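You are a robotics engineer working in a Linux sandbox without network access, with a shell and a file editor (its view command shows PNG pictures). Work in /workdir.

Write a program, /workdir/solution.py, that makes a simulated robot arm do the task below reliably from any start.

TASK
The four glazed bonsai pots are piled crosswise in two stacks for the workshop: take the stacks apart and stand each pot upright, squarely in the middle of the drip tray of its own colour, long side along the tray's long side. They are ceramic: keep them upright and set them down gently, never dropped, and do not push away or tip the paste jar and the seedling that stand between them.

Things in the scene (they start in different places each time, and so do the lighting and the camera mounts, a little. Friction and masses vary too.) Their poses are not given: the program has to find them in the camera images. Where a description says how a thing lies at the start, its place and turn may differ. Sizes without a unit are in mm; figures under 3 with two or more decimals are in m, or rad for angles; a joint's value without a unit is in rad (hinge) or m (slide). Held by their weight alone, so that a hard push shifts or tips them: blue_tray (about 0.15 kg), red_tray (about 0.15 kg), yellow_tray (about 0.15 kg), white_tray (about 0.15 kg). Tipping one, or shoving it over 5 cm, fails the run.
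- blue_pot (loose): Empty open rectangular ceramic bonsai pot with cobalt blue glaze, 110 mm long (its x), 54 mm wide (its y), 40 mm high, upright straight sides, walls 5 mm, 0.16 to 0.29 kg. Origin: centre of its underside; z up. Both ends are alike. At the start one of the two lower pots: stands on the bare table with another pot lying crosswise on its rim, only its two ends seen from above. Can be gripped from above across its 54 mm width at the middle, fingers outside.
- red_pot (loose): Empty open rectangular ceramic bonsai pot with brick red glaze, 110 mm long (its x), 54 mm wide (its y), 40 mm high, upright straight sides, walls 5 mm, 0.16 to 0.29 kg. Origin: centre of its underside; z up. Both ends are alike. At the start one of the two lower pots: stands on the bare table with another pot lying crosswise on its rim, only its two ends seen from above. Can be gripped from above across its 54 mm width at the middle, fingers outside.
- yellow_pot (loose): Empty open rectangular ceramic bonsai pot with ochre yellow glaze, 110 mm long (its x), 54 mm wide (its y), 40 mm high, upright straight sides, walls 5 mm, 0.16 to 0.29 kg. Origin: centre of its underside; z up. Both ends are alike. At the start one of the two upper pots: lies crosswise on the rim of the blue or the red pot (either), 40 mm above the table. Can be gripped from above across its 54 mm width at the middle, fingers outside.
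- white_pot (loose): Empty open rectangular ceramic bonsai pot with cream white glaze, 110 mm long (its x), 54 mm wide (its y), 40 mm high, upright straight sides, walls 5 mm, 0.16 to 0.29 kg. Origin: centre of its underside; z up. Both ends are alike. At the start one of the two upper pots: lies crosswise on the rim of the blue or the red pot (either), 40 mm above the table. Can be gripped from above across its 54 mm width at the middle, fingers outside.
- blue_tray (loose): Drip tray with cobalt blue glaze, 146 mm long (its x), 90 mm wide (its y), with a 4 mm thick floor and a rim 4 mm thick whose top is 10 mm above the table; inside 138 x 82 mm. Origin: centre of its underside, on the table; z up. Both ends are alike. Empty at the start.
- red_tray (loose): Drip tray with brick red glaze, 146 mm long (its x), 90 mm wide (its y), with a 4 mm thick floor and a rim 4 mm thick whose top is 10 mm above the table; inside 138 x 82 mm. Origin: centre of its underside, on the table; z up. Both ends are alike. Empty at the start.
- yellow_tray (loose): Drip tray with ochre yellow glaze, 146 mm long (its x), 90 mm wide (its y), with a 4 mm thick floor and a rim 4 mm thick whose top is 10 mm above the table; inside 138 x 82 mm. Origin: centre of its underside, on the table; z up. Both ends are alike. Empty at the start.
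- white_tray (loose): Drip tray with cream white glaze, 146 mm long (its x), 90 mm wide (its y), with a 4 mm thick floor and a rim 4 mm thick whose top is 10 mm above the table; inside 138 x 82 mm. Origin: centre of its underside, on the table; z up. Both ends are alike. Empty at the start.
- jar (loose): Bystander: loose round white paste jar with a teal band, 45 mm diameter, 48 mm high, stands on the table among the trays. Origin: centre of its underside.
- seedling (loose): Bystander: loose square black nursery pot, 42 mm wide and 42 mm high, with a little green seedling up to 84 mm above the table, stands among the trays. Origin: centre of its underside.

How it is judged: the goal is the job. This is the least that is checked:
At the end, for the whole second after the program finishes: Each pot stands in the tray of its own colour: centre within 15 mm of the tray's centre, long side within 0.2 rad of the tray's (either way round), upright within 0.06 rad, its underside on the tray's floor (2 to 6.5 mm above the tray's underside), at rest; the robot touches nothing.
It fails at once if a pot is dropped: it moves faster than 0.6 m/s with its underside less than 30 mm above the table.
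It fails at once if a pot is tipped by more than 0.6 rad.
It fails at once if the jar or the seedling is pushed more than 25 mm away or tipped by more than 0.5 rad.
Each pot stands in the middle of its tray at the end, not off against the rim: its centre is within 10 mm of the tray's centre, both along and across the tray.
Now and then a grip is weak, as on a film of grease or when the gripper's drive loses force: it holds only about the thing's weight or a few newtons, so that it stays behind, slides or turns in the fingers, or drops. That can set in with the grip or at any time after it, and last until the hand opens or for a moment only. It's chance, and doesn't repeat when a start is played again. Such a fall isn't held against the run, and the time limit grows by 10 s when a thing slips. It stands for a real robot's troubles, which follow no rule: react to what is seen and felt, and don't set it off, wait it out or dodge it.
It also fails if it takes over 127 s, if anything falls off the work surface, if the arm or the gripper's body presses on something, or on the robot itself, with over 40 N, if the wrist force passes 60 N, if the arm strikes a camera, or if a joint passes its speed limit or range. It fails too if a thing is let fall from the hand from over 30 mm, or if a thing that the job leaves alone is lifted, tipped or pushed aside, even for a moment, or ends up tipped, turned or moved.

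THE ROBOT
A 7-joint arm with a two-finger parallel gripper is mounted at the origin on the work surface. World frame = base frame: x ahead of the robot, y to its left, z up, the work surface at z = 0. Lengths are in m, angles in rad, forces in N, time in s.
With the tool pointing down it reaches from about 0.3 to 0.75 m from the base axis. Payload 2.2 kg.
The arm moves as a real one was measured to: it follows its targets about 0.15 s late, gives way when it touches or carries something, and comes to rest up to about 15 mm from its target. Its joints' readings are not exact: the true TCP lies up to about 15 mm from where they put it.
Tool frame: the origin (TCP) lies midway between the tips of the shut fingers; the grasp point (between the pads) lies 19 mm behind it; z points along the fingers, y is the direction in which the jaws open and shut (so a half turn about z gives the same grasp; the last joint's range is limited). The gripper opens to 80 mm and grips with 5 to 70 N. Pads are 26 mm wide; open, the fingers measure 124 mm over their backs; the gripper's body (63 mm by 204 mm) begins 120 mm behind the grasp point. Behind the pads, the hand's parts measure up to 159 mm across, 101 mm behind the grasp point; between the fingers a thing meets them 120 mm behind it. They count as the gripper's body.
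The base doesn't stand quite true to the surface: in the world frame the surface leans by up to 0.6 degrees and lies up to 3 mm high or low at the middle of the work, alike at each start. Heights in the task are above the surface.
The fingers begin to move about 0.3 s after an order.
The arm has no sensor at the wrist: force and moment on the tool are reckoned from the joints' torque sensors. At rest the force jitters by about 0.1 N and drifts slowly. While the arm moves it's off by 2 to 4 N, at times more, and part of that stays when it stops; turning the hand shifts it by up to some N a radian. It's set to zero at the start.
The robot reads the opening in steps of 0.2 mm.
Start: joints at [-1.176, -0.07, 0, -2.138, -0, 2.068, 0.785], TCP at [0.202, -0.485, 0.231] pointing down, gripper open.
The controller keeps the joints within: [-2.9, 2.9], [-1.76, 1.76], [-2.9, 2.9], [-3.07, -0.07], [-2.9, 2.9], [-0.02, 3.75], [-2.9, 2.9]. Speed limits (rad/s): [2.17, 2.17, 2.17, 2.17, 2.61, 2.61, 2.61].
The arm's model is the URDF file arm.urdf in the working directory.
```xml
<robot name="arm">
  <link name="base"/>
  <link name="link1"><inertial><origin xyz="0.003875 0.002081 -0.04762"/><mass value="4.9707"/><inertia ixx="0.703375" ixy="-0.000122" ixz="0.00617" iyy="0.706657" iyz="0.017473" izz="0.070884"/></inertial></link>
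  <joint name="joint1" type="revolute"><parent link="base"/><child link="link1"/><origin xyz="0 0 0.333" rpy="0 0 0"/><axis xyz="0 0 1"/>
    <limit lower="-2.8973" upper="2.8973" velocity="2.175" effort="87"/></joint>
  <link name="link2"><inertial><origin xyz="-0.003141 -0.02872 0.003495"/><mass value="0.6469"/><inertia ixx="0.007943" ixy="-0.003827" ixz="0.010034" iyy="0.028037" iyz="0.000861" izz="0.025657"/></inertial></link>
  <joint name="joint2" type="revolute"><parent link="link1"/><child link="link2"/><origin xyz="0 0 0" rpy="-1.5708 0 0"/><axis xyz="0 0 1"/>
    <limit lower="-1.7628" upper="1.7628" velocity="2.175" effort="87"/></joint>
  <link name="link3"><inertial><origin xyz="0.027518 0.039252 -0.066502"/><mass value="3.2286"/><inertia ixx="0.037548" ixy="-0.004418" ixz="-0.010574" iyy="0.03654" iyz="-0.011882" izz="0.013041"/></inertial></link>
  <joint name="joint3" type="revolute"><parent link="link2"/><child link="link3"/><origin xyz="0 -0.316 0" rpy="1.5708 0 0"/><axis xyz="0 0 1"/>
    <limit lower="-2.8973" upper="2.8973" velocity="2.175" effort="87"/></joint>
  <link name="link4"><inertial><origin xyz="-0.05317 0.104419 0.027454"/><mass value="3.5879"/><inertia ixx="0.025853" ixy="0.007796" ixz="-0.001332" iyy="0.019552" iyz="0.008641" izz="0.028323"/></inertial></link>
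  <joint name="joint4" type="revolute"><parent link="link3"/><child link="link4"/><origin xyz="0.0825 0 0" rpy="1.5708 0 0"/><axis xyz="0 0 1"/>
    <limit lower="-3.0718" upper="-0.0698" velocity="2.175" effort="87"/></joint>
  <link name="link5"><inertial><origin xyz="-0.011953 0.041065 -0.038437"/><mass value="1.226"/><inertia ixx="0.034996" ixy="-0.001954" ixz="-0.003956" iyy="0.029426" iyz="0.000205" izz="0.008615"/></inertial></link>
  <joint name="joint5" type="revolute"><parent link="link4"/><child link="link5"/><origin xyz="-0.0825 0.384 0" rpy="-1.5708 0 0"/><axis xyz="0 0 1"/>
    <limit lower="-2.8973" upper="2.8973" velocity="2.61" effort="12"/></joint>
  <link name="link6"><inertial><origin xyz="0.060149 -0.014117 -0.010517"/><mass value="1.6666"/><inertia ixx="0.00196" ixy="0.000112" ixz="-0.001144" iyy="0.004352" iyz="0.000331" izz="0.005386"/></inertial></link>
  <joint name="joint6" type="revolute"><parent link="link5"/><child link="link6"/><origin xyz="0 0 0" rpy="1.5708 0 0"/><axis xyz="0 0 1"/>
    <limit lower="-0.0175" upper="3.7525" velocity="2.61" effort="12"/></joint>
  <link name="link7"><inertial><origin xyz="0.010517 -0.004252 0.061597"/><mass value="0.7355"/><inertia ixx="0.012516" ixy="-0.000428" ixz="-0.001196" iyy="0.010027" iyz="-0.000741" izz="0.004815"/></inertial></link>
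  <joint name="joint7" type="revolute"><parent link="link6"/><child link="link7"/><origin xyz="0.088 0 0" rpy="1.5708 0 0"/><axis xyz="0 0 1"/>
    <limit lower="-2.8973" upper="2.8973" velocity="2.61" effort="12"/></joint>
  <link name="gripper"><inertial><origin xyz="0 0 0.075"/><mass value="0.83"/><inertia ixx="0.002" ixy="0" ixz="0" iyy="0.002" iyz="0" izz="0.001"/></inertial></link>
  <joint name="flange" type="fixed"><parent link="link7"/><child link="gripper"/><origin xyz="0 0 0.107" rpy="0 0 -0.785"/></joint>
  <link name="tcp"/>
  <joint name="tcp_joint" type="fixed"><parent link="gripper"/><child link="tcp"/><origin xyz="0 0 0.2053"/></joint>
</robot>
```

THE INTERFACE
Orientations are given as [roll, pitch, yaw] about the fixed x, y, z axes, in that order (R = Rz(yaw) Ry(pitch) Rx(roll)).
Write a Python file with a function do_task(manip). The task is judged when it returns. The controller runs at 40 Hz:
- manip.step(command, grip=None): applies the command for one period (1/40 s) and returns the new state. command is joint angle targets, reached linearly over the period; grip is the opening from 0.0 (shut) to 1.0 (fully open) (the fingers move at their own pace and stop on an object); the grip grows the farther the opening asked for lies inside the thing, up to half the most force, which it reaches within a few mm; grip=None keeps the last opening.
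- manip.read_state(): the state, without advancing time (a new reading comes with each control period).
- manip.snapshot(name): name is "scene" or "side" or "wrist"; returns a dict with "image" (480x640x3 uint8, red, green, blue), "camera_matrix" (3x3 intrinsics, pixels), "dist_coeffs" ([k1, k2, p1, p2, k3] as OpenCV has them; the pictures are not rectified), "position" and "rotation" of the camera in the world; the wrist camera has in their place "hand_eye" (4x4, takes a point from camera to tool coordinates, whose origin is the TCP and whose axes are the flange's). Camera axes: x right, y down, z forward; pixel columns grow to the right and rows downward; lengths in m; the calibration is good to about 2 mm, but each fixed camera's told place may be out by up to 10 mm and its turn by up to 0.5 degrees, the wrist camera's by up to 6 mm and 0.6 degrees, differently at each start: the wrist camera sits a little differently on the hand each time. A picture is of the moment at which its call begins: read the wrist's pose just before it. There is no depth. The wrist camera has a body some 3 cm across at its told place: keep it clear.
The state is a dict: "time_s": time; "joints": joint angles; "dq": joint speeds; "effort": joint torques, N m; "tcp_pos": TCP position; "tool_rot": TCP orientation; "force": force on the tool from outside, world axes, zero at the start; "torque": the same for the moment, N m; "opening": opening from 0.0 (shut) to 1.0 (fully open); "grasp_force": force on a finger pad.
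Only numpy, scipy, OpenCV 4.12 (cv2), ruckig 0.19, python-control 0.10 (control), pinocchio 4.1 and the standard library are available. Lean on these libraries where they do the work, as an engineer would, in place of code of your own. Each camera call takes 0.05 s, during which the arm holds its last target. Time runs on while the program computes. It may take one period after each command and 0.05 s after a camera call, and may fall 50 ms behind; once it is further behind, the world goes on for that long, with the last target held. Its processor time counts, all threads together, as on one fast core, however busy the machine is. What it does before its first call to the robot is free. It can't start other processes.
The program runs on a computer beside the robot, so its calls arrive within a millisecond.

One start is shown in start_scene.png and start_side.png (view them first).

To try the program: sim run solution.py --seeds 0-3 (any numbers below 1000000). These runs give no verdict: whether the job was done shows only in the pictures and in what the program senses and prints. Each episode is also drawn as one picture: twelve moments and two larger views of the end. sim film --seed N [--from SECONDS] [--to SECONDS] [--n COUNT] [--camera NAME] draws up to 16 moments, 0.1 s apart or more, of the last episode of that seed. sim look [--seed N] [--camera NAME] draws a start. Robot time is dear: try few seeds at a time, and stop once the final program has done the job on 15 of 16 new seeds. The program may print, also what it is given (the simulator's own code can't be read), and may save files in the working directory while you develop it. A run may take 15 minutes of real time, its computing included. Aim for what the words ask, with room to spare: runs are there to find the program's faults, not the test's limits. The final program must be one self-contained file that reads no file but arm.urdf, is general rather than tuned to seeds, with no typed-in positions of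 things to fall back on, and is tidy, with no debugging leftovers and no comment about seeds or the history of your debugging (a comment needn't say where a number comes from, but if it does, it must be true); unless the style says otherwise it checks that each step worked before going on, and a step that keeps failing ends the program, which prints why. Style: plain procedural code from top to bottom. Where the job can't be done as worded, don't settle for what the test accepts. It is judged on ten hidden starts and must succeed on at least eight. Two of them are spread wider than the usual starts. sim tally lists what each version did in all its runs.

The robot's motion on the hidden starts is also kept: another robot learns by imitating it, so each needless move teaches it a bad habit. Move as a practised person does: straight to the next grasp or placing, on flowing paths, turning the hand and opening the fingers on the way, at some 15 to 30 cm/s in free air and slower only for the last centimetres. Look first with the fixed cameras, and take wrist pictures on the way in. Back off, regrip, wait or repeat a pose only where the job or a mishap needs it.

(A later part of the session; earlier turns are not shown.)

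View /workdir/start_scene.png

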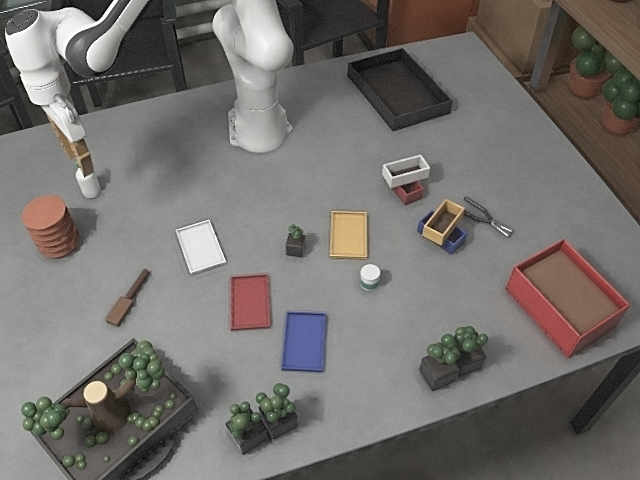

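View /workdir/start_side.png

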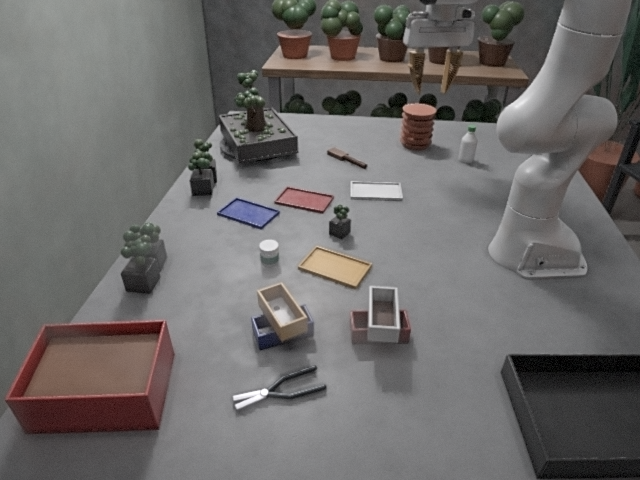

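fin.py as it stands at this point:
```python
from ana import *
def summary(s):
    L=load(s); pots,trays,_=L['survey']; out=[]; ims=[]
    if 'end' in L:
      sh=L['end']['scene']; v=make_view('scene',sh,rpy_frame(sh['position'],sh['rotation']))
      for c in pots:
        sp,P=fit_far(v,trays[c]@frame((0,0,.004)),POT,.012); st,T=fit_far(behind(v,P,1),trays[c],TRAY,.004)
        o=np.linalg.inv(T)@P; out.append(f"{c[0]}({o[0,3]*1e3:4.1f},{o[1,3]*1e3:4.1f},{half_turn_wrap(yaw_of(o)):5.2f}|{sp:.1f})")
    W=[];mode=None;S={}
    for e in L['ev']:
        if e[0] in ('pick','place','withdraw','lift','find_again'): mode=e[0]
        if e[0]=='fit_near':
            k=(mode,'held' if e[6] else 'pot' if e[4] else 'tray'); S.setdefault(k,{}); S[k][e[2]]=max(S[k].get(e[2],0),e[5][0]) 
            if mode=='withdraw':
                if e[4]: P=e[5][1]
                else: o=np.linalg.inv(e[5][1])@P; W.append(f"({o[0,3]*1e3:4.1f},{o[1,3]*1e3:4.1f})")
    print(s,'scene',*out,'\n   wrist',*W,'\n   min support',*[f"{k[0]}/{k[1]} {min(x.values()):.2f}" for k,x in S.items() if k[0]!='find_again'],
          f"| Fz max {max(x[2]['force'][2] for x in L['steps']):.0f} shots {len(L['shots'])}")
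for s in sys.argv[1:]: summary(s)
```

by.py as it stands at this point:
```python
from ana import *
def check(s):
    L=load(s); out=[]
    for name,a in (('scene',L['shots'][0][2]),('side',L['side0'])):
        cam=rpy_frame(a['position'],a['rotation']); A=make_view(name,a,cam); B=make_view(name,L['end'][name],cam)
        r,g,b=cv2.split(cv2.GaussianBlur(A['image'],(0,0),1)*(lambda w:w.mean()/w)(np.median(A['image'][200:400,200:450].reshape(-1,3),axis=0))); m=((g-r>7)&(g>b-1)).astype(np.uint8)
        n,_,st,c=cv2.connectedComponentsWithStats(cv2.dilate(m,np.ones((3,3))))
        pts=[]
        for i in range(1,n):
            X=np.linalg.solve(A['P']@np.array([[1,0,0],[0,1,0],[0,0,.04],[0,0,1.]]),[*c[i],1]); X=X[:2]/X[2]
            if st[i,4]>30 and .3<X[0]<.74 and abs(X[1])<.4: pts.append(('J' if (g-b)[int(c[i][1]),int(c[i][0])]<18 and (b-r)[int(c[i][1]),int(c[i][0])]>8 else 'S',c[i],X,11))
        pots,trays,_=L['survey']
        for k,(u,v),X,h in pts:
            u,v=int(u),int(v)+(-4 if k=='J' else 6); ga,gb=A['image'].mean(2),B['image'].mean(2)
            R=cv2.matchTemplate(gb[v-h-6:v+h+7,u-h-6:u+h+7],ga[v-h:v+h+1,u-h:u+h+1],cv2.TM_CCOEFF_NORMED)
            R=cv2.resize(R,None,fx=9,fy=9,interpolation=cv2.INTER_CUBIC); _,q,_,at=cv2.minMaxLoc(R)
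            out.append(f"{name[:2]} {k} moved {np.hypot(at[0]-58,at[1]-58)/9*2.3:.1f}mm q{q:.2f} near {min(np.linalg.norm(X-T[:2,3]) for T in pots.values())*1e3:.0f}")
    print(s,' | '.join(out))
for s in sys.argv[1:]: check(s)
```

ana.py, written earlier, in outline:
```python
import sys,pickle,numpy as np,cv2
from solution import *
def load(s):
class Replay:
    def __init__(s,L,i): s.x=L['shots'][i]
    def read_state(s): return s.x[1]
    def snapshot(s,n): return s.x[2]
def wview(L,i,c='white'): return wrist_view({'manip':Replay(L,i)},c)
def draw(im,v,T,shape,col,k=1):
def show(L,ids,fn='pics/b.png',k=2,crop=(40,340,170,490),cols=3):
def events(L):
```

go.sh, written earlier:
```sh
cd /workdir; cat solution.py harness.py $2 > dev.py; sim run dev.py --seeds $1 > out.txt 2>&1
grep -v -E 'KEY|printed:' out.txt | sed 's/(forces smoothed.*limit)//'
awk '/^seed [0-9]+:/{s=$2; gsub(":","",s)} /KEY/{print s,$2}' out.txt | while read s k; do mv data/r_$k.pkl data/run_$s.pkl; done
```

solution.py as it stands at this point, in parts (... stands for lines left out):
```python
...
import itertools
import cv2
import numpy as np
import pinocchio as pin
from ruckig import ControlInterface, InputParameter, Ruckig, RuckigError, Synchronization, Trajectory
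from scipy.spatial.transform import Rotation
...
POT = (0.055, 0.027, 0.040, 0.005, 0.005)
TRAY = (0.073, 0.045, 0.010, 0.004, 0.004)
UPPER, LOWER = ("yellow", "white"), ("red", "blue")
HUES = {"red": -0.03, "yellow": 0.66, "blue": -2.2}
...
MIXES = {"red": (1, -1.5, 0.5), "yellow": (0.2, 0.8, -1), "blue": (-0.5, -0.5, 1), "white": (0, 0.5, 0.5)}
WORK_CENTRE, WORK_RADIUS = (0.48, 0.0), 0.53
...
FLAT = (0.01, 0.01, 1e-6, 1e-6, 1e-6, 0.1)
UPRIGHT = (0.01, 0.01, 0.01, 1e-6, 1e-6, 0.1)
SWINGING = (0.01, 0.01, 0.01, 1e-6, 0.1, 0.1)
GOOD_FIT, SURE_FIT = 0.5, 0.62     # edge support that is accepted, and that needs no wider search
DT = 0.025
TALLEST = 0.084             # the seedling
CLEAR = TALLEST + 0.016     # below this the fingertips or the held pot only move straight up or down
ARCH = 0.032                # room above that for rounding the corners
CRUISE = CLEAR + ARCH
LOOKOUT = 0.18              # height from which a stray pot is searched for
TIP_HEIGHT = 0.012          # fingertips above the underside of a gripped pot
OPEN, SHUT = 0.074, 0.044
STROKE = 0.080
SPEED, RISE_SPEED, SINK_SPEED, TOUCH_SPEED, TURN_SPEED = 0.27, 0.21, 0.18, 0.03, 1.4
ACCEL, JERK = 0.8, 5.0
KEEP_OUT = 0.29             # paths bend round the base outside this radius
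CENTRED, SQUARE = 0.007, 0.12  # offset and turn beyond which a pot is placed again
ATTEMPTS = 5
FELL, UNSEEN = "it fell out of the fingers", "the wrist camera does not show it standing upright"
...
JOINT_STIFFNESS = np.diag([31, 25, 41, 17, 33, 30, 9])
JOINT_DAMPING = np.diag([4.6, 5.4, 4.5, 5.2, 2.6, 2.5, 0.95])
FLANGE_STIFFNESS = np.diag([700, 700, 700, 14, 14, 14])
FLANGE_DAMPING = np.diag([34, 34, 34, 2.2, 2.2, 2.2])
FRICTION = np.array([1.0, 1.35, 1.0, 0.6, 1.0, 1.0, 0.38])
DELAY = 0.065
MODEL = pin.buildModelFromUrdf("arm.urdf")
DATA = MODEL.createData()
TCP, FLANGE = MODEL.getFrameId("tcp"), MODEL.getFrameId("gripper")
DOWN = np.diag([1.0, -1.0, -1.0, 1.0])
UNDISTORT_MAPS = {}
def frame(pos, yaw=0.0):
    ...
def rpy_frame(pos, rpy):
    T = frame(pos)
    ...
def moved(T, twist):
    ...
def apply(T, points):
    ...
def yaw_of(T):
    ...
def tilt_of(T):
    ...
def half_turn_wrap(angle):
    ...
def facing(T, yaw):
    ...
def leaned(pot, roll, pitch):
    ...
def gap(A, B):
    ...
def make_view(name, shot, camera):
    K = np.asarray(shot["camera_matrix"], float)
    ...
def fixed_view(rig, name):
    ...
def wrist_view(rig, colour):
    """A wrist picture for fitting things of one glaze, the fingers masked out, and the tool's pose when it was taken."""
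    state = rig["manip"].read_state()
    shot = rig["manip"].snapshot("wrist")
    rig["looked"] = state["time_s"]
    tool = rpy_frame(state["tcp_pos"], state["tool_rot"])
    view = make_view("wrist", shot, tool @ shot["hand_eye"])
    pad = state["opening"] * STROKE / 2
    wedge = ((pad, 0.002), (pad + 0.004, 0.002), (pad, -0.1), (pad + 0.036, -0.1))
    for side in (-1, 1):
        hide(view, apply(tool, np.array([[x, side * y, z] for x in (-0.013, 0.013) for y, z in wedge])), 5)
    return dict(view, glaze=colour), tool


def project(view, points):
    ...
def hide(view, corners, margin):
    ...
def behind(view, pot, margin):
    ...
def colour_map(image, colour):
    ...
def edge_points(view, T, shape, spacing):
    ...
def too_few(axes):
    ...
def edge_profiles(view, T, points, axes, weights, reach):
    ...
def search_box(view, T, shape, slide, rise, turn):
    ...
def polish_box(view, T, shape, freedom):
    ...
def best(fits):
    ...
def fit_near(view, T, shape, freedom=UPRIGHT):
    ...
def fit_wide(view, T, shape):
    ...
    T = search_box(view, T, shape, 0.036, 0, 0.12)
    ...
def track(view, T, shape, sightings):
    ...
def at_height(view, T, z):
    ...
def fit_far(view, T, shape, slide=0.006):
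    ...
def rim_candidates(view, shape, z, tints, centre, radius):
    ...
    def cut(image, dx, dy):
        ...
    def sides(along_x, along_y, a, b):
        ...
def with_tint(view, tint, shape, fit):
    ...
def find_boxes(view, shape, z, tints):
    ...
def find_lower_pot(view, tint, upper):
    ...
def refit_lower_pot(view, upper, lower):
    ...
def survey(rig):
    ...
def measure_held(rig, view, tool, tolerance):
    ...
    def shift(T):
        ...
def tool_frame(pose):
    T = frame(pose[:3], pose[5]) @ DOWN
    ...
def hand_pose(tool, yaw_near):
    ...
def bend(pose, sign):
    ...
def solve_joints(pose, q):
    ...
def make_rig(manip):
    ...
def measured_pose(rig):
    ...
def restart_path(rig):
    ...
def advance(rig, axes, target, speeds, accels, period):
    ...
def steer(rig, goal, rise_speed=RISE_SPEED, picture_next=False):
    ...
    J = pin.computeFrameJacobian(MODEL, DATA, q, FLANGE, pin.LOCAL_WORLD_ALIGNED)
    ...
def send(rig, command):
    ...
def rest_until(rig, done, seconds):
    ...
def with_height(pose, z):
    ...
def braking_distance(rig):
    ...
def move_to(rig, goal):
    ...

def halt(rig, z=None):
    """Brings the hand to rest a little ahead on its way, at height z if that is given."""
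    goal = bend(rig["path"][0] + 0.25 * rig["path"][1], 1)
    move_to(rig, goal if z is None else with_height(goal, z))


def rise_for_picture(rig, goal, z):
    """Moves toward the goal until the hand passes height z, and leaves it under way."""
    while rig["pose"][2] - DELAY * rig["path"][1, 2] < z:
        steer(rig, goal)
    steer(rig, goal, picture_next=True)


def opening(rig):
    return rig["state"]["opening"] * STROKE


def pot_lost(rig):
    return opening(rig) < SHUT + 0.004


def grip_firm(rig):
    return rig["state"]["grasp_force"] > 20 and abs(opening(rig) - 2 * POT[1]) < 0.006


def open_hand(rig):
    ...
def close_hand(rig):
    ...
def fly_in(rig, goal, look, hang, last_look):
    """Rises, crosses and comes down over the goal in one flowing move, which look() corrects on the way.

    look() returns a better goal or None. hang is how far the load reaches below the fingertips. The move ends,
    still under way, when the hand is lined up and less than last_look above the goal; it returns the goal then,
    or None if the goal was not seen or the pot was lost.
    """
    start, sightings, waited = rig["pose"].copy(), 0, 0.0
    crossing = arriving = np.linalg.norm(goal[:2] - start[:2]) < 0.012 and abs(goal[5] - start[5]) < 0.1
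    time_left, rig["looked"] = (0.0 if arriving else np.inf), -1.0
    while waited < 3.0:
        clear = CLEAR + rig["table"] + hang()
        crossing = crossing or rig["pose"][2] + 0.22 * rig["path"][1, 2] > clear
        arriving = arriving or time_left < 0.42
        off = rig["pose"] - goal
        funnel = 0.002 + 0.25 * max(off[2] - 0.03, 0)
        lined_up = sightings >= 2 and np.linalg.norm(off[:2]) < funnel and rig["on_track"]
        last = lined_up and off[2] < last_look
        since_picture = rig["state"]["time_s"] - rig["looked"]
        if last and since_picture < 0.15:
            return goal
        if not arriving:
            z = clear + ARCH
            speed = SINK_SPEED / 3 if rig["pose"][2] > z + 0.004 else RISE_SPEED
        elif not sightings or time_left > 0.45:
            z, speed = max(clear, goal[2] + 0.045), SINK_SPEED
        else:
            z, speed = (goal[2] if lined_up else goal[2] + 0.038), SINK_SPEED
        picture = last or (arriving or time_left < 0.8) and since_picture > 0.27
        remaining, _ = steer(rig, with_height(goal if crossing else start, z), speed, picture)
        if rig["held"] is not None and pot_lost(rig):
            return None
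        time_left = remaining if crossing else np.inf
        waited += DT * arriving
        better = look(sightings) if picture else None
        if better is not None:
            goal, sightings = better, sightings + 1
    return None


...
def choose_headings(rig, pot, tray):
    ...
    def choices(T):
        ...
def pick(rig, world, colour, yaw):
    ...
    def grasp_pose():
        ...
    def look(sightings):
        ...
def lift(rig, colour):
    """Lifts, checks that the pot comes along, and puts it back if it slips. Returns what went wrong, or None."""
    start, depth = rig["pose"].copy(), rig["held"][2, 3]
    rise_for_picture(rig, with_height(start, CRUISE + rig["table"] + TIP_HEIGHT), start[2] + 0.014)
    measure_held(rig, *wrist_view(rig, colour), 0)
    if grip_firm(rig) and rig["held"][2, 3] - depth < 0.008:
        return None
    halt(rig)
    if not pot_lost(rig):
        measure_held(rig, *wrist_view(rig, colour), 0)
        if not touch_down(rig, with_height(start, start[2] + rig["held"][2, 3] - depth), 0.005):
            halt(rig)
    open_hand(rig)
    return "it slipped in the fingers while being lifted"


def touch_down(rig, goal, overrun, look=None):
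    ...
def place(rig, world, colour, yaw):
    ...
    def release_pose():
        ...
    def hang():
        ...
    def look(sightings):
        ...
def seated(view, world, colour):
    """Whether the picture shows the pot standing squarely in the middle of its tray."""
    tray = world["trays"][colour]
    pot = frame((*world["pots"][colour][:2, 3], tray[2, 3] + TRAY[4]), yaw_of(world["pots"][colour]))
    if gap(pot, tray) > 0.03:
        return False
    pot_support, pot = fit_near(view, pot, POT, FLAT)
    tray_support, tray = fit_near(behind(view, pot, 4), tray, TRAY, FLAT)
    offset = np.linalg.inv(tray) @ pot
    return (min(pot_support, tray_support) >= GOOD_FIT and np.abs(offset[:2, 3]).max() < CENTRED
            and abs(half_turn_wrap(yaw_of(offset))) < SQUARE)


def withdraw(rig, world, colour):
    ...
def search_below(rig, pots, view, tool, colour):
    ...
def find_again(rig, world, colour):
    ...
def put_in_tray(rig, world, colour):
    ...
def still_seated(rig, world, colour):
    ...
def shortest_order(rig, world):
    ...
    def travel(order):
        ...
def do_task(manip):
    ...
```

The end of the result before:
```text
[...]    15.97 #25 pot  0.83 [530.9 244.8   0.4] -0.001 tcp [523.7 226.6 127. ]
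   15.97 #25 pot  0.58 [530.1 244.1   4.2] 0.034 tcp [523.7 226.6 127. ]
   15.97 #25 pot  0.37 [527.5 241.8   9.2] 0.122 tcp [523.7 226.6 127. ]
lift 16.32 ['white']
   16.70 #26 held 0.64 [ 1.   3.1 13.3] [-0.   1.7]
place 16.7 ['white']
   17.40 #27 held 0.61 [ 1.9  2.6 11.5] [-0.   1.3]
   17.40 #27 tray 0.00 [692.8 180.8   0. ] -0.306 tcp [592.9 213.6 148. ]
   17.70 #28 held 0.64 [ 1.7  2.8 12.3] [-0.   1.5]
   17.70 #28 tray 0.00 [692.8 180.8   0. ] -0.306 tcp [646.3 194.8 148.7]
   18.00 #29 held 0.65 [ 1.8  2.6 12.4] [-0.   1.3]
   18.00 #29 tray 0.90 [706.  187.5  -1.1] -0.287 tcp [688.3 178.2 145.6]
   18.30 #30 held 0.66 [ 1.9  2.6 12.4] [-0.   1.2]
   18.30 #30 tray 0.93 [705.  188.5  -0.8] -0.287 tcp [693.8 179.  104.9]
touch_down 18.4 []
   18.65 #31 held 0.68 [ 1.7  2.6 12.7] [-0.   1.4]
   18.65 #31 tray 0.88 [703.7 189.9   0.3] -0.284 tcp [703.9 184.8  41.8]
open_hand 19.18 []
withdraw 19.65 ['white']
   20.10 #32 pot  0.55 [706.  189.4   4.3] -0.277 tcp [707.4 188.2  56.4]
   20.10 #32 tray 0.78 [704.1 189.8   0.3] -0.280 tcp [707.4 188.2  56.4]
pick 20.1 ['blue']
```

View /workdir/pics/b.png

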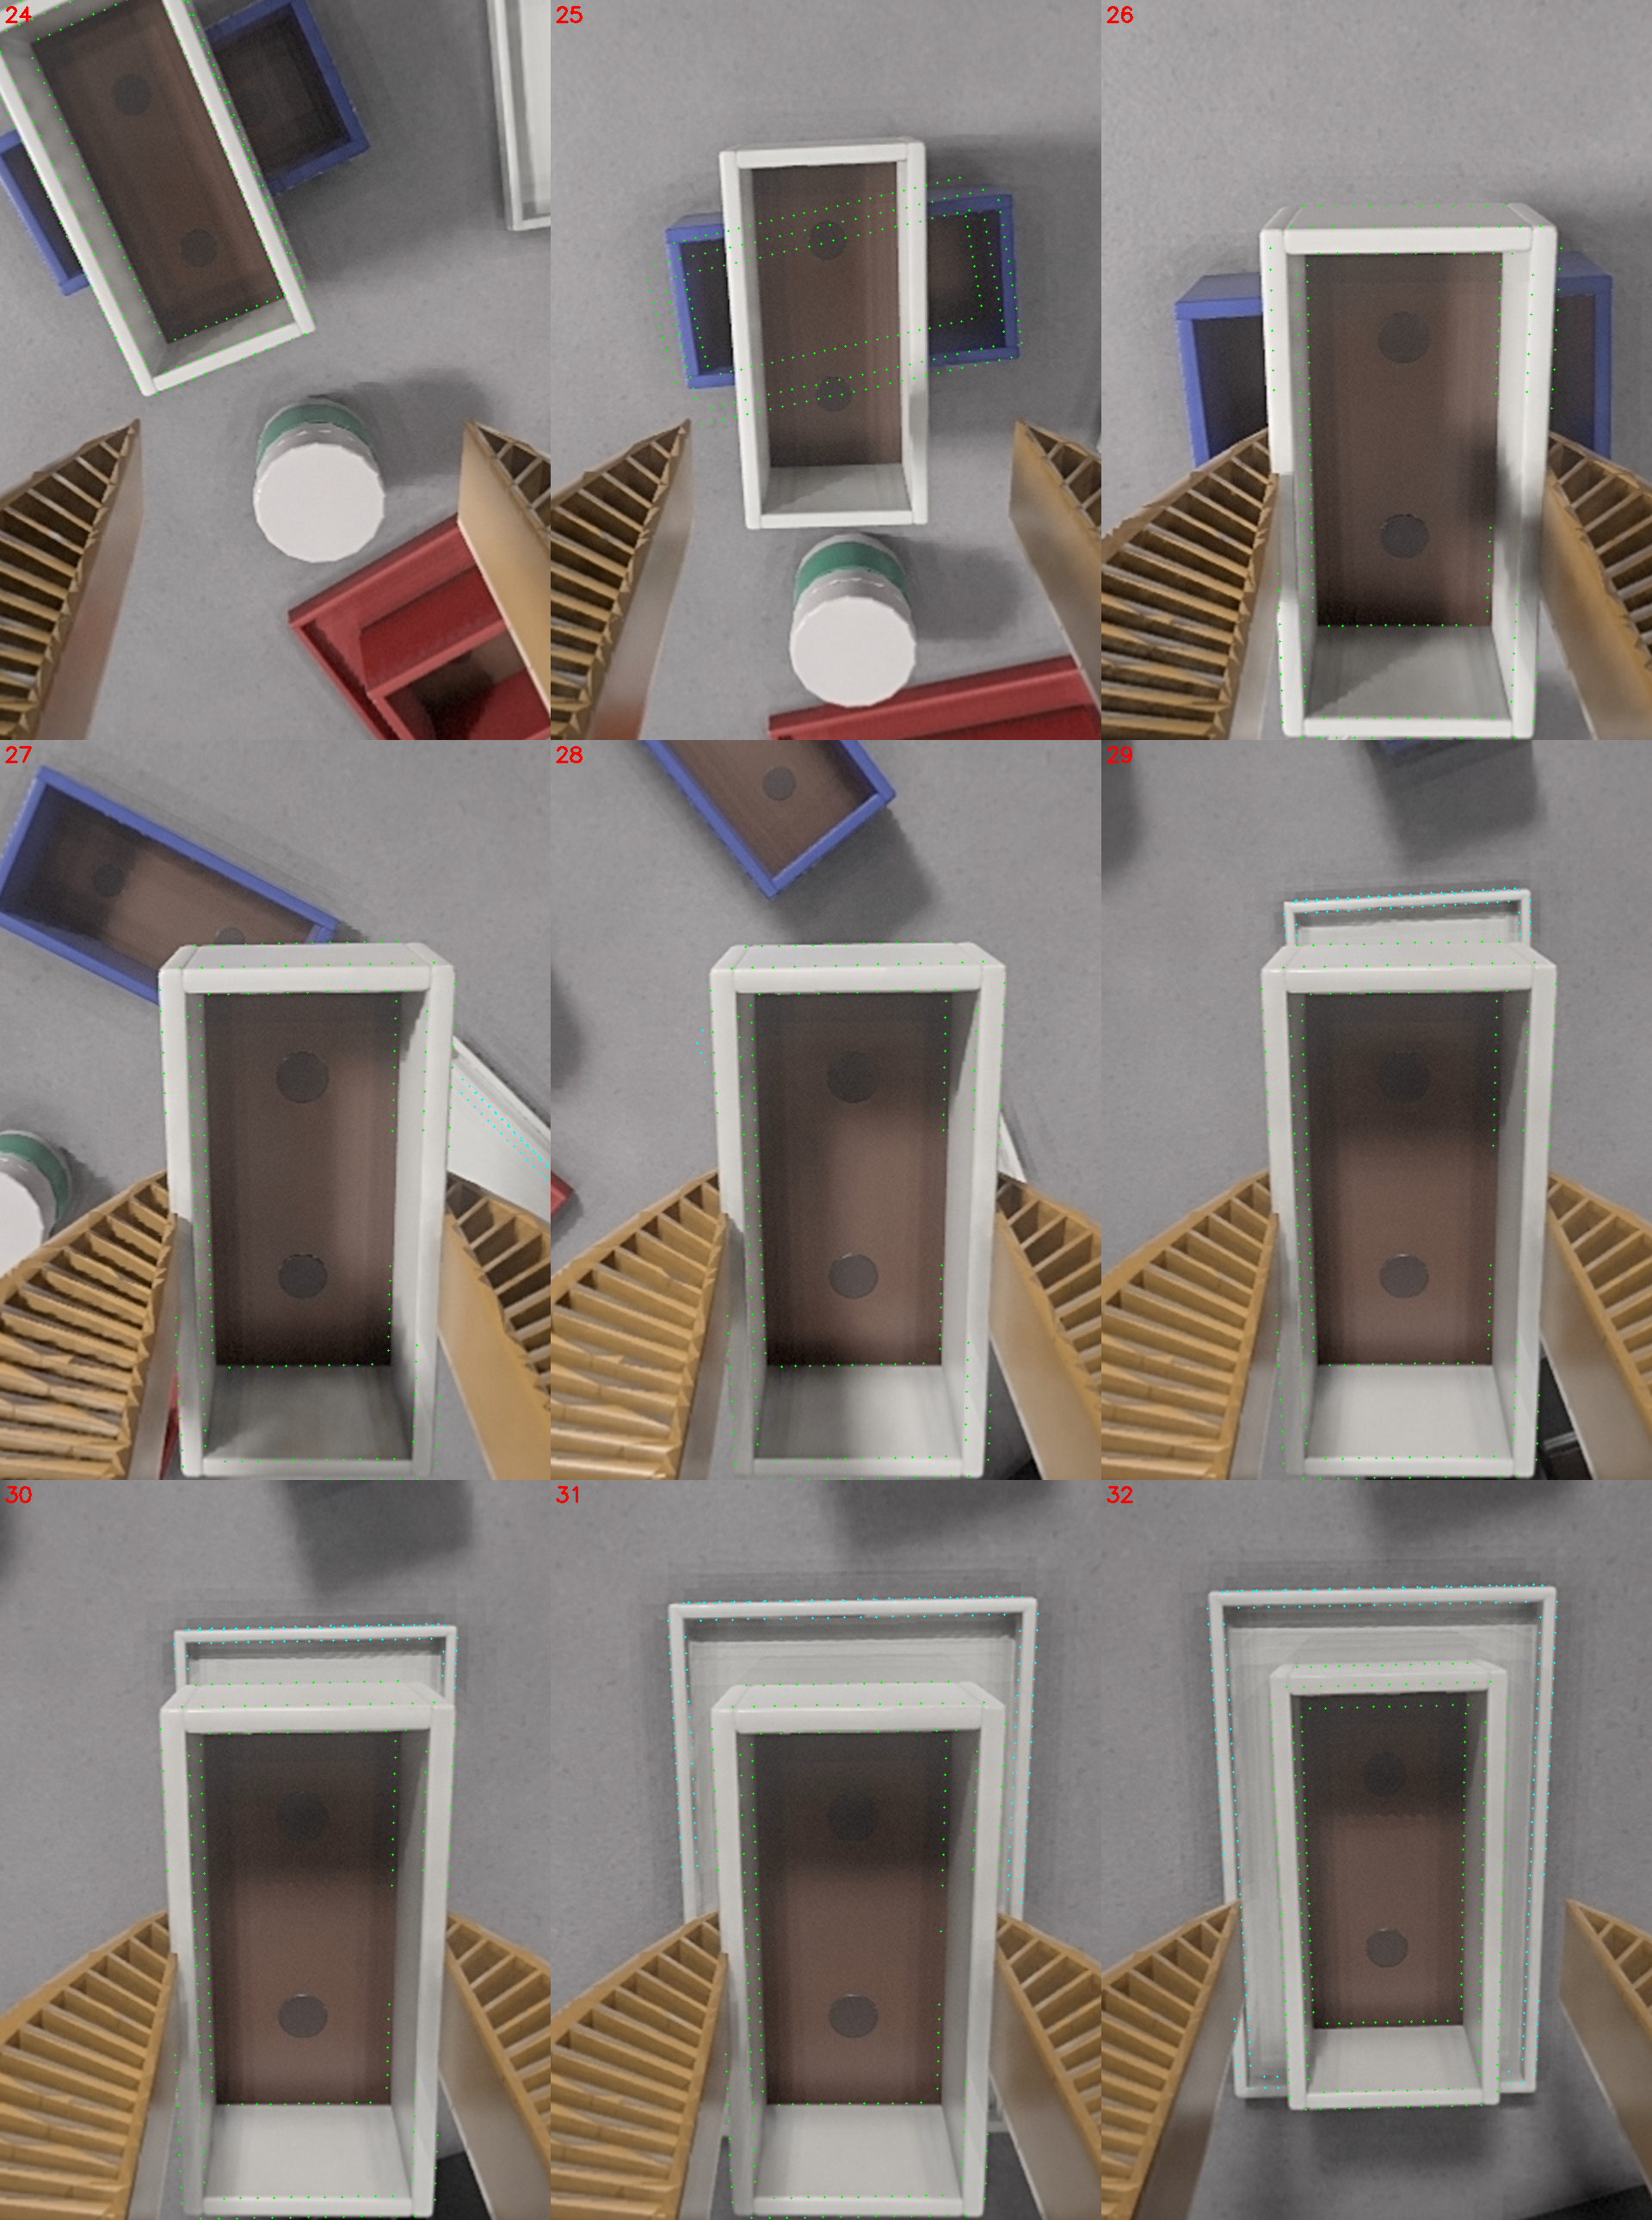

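```bash
cd /workdir; python - <<'E'
s=open('solution.py').read()
def R(a,b,n=1):
    global s
    assert s.count(a)==n,(s.count(a),a)
    s=s.replace(a,b)
def between(a,b,new):
    global s
    i=s.index(a); j=s.index(b,i); s=s[:i]+new+s[j:]
R('''"""A wrist picture for fitting things of one glaze, the fingers masked out, and the tool's pose when it was taken."""''','''"""A wrist picture for fitting things of one glaze, the fingers masked out, and the tool's pose in it."""''')
R('''    return (min(pot_support, tray_support) >= GOOD_FIT and np.abs(offset[:2, 3]).max() < CENTRED
''','''    # A pot shows fewer edges against a tray of its own colour.
    return (pot_support >= 0.8 * GOOD_FIT and tray_support >= GOOD_FIT and np.abs(offset[:2, 3]).max() < CENTRED
''')
between('def rise_for_picture','def opening','''def rise_for_picture(rig, goal, z):
    """Moves toward the goal until the hand passes height z, and leaves it under way.

    Returns False at once if the grip on a held pot weakens.
    """
    passed = False
    while not passed:
        passed = rig["pose"][2] - DELAY * rig["path"][1, 2] >= z
        steer(rig, goal, picture_next=passed)
        if rig["held"] is not None and not grip_firm(rig):
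            return False
    return True


''')
between('''    rise_for_picture(rig, with_height(start, CRUISE''','''    if not pot_lost(rig):''','''    if rise_for_picture(rig, with_height(start, CRUISE + rig["table"] + TIP_HEIGHT), start[2] + 0.014):
        measure_held(rig, *wrist_view(rig, colour), 0)
        if rig["held"][2, 3] - depth < 0.008:
            return None
    if rig["pose"][2] < start[2] + 0.02:
        rest_until(rig, lambda: False, 0.2)     # stop short, with the pot still between the fingers
    else:
        halt(rig)
''')
R('''    crossing = arriving = np.linalg.norm(goal[:2] - start[:2]) < 0.012 and abs(goal[5] - start[5]) < 0.1
''','''    crossing = arriving = np.linalg.norm(goal[:2] - start[:2]) < 0.012 and abs(goal[5] - start[5]) < 0.1
    ceiling = start[2] if arriving else np.inf      # a hand that is over the goal already need not rise
''')
R('''        if not arriving:
            z = clear + ARCH
''','''        if time_left > 0.45:
            ceiling = np.inf
        if not arriving:
            z = clear + ARCH
''')
R('with_height(goal if crossing else start, z), speed','with_height(goal if crossing else start, min(z, ceiling)), speed')
R('touch_down(rig, with_height(start, start[2] + rig["held"][2, 3] - depth), 0.005)','touch_down(rig, with_height(start, start[2] + rig["held"][2, 3] - depth), 0.003)')
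open('solution.py','w').write(s)
E
cat > extra.py <<'E'

_step=_M.step; _I={}
def _s(s,c,g=None):
    now=s.m.read_state(); picks=[e for e in _L['ev'] if e[0]=='pick']; n=len(dict.fromkeys(e[2][0] for e in picks))
    width,delay={1:(53.9,.17),2:(53.5,.2),3:(54.3,.3)}.get(n,(0,0))
    if width and _I.get(n)!='done':
        if g<.7 and n not in _I: _I[n]=now['time_s']
        if n in _I:
            if g>.8: _I[n]='done'
            elif now['time_s']>_I[n]+delay+.2: g=width/80
    return _step(s,c,g)
_M.step=_s
E
bash go.sh 12 extra.py; python fin.py 12; python by.py 12; python -c "
from ana import *; plot(load(12),0,60)"
```

View /workdir/pics/a.png

```text
seed 12: ran (37.0 s, 1.02 s of it while the program computed)
  peaks : {'wrist_N': 9.78, 'joint_speed': 0.59}
    white pot: it slipped in the fingers while being lifted
    yellow pot: it slipped in the fingers while being lifted
    red pot: it slipped in the fingers while being lifted
    all four pots stand in their trays
seed 12 drawn, picture: /workdir/pics/film_44_12.png
1 run
12 scene y(-0.0, 2.2,-0.01|1.0) w( 0.5, 0.3,-0.02|1.0) r(-3.1,-6.6,-0.01|0.9) b( 0.7, 8.9, 0.03|1.0) 
   wrist ( 2.7,-1.0) ( 1.2,-1.1) (-2.2,-0.9) (-0.9, 1.7) 
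   min support pick/pot 0.53 lift/held 0.79 place/held 0.63 place/tray 0.40 withdraw/pot 0.66 withdraw/tray 0.73 | Fz max 14 shots 56
12 sc J moved 0.8mm q0.96 near 233 | sc S moved 0.0mm q1.00 near 171 | si S moved 0.0mm q0.99 near 232 | si J moved 0.6mm q0.98 near 189
```

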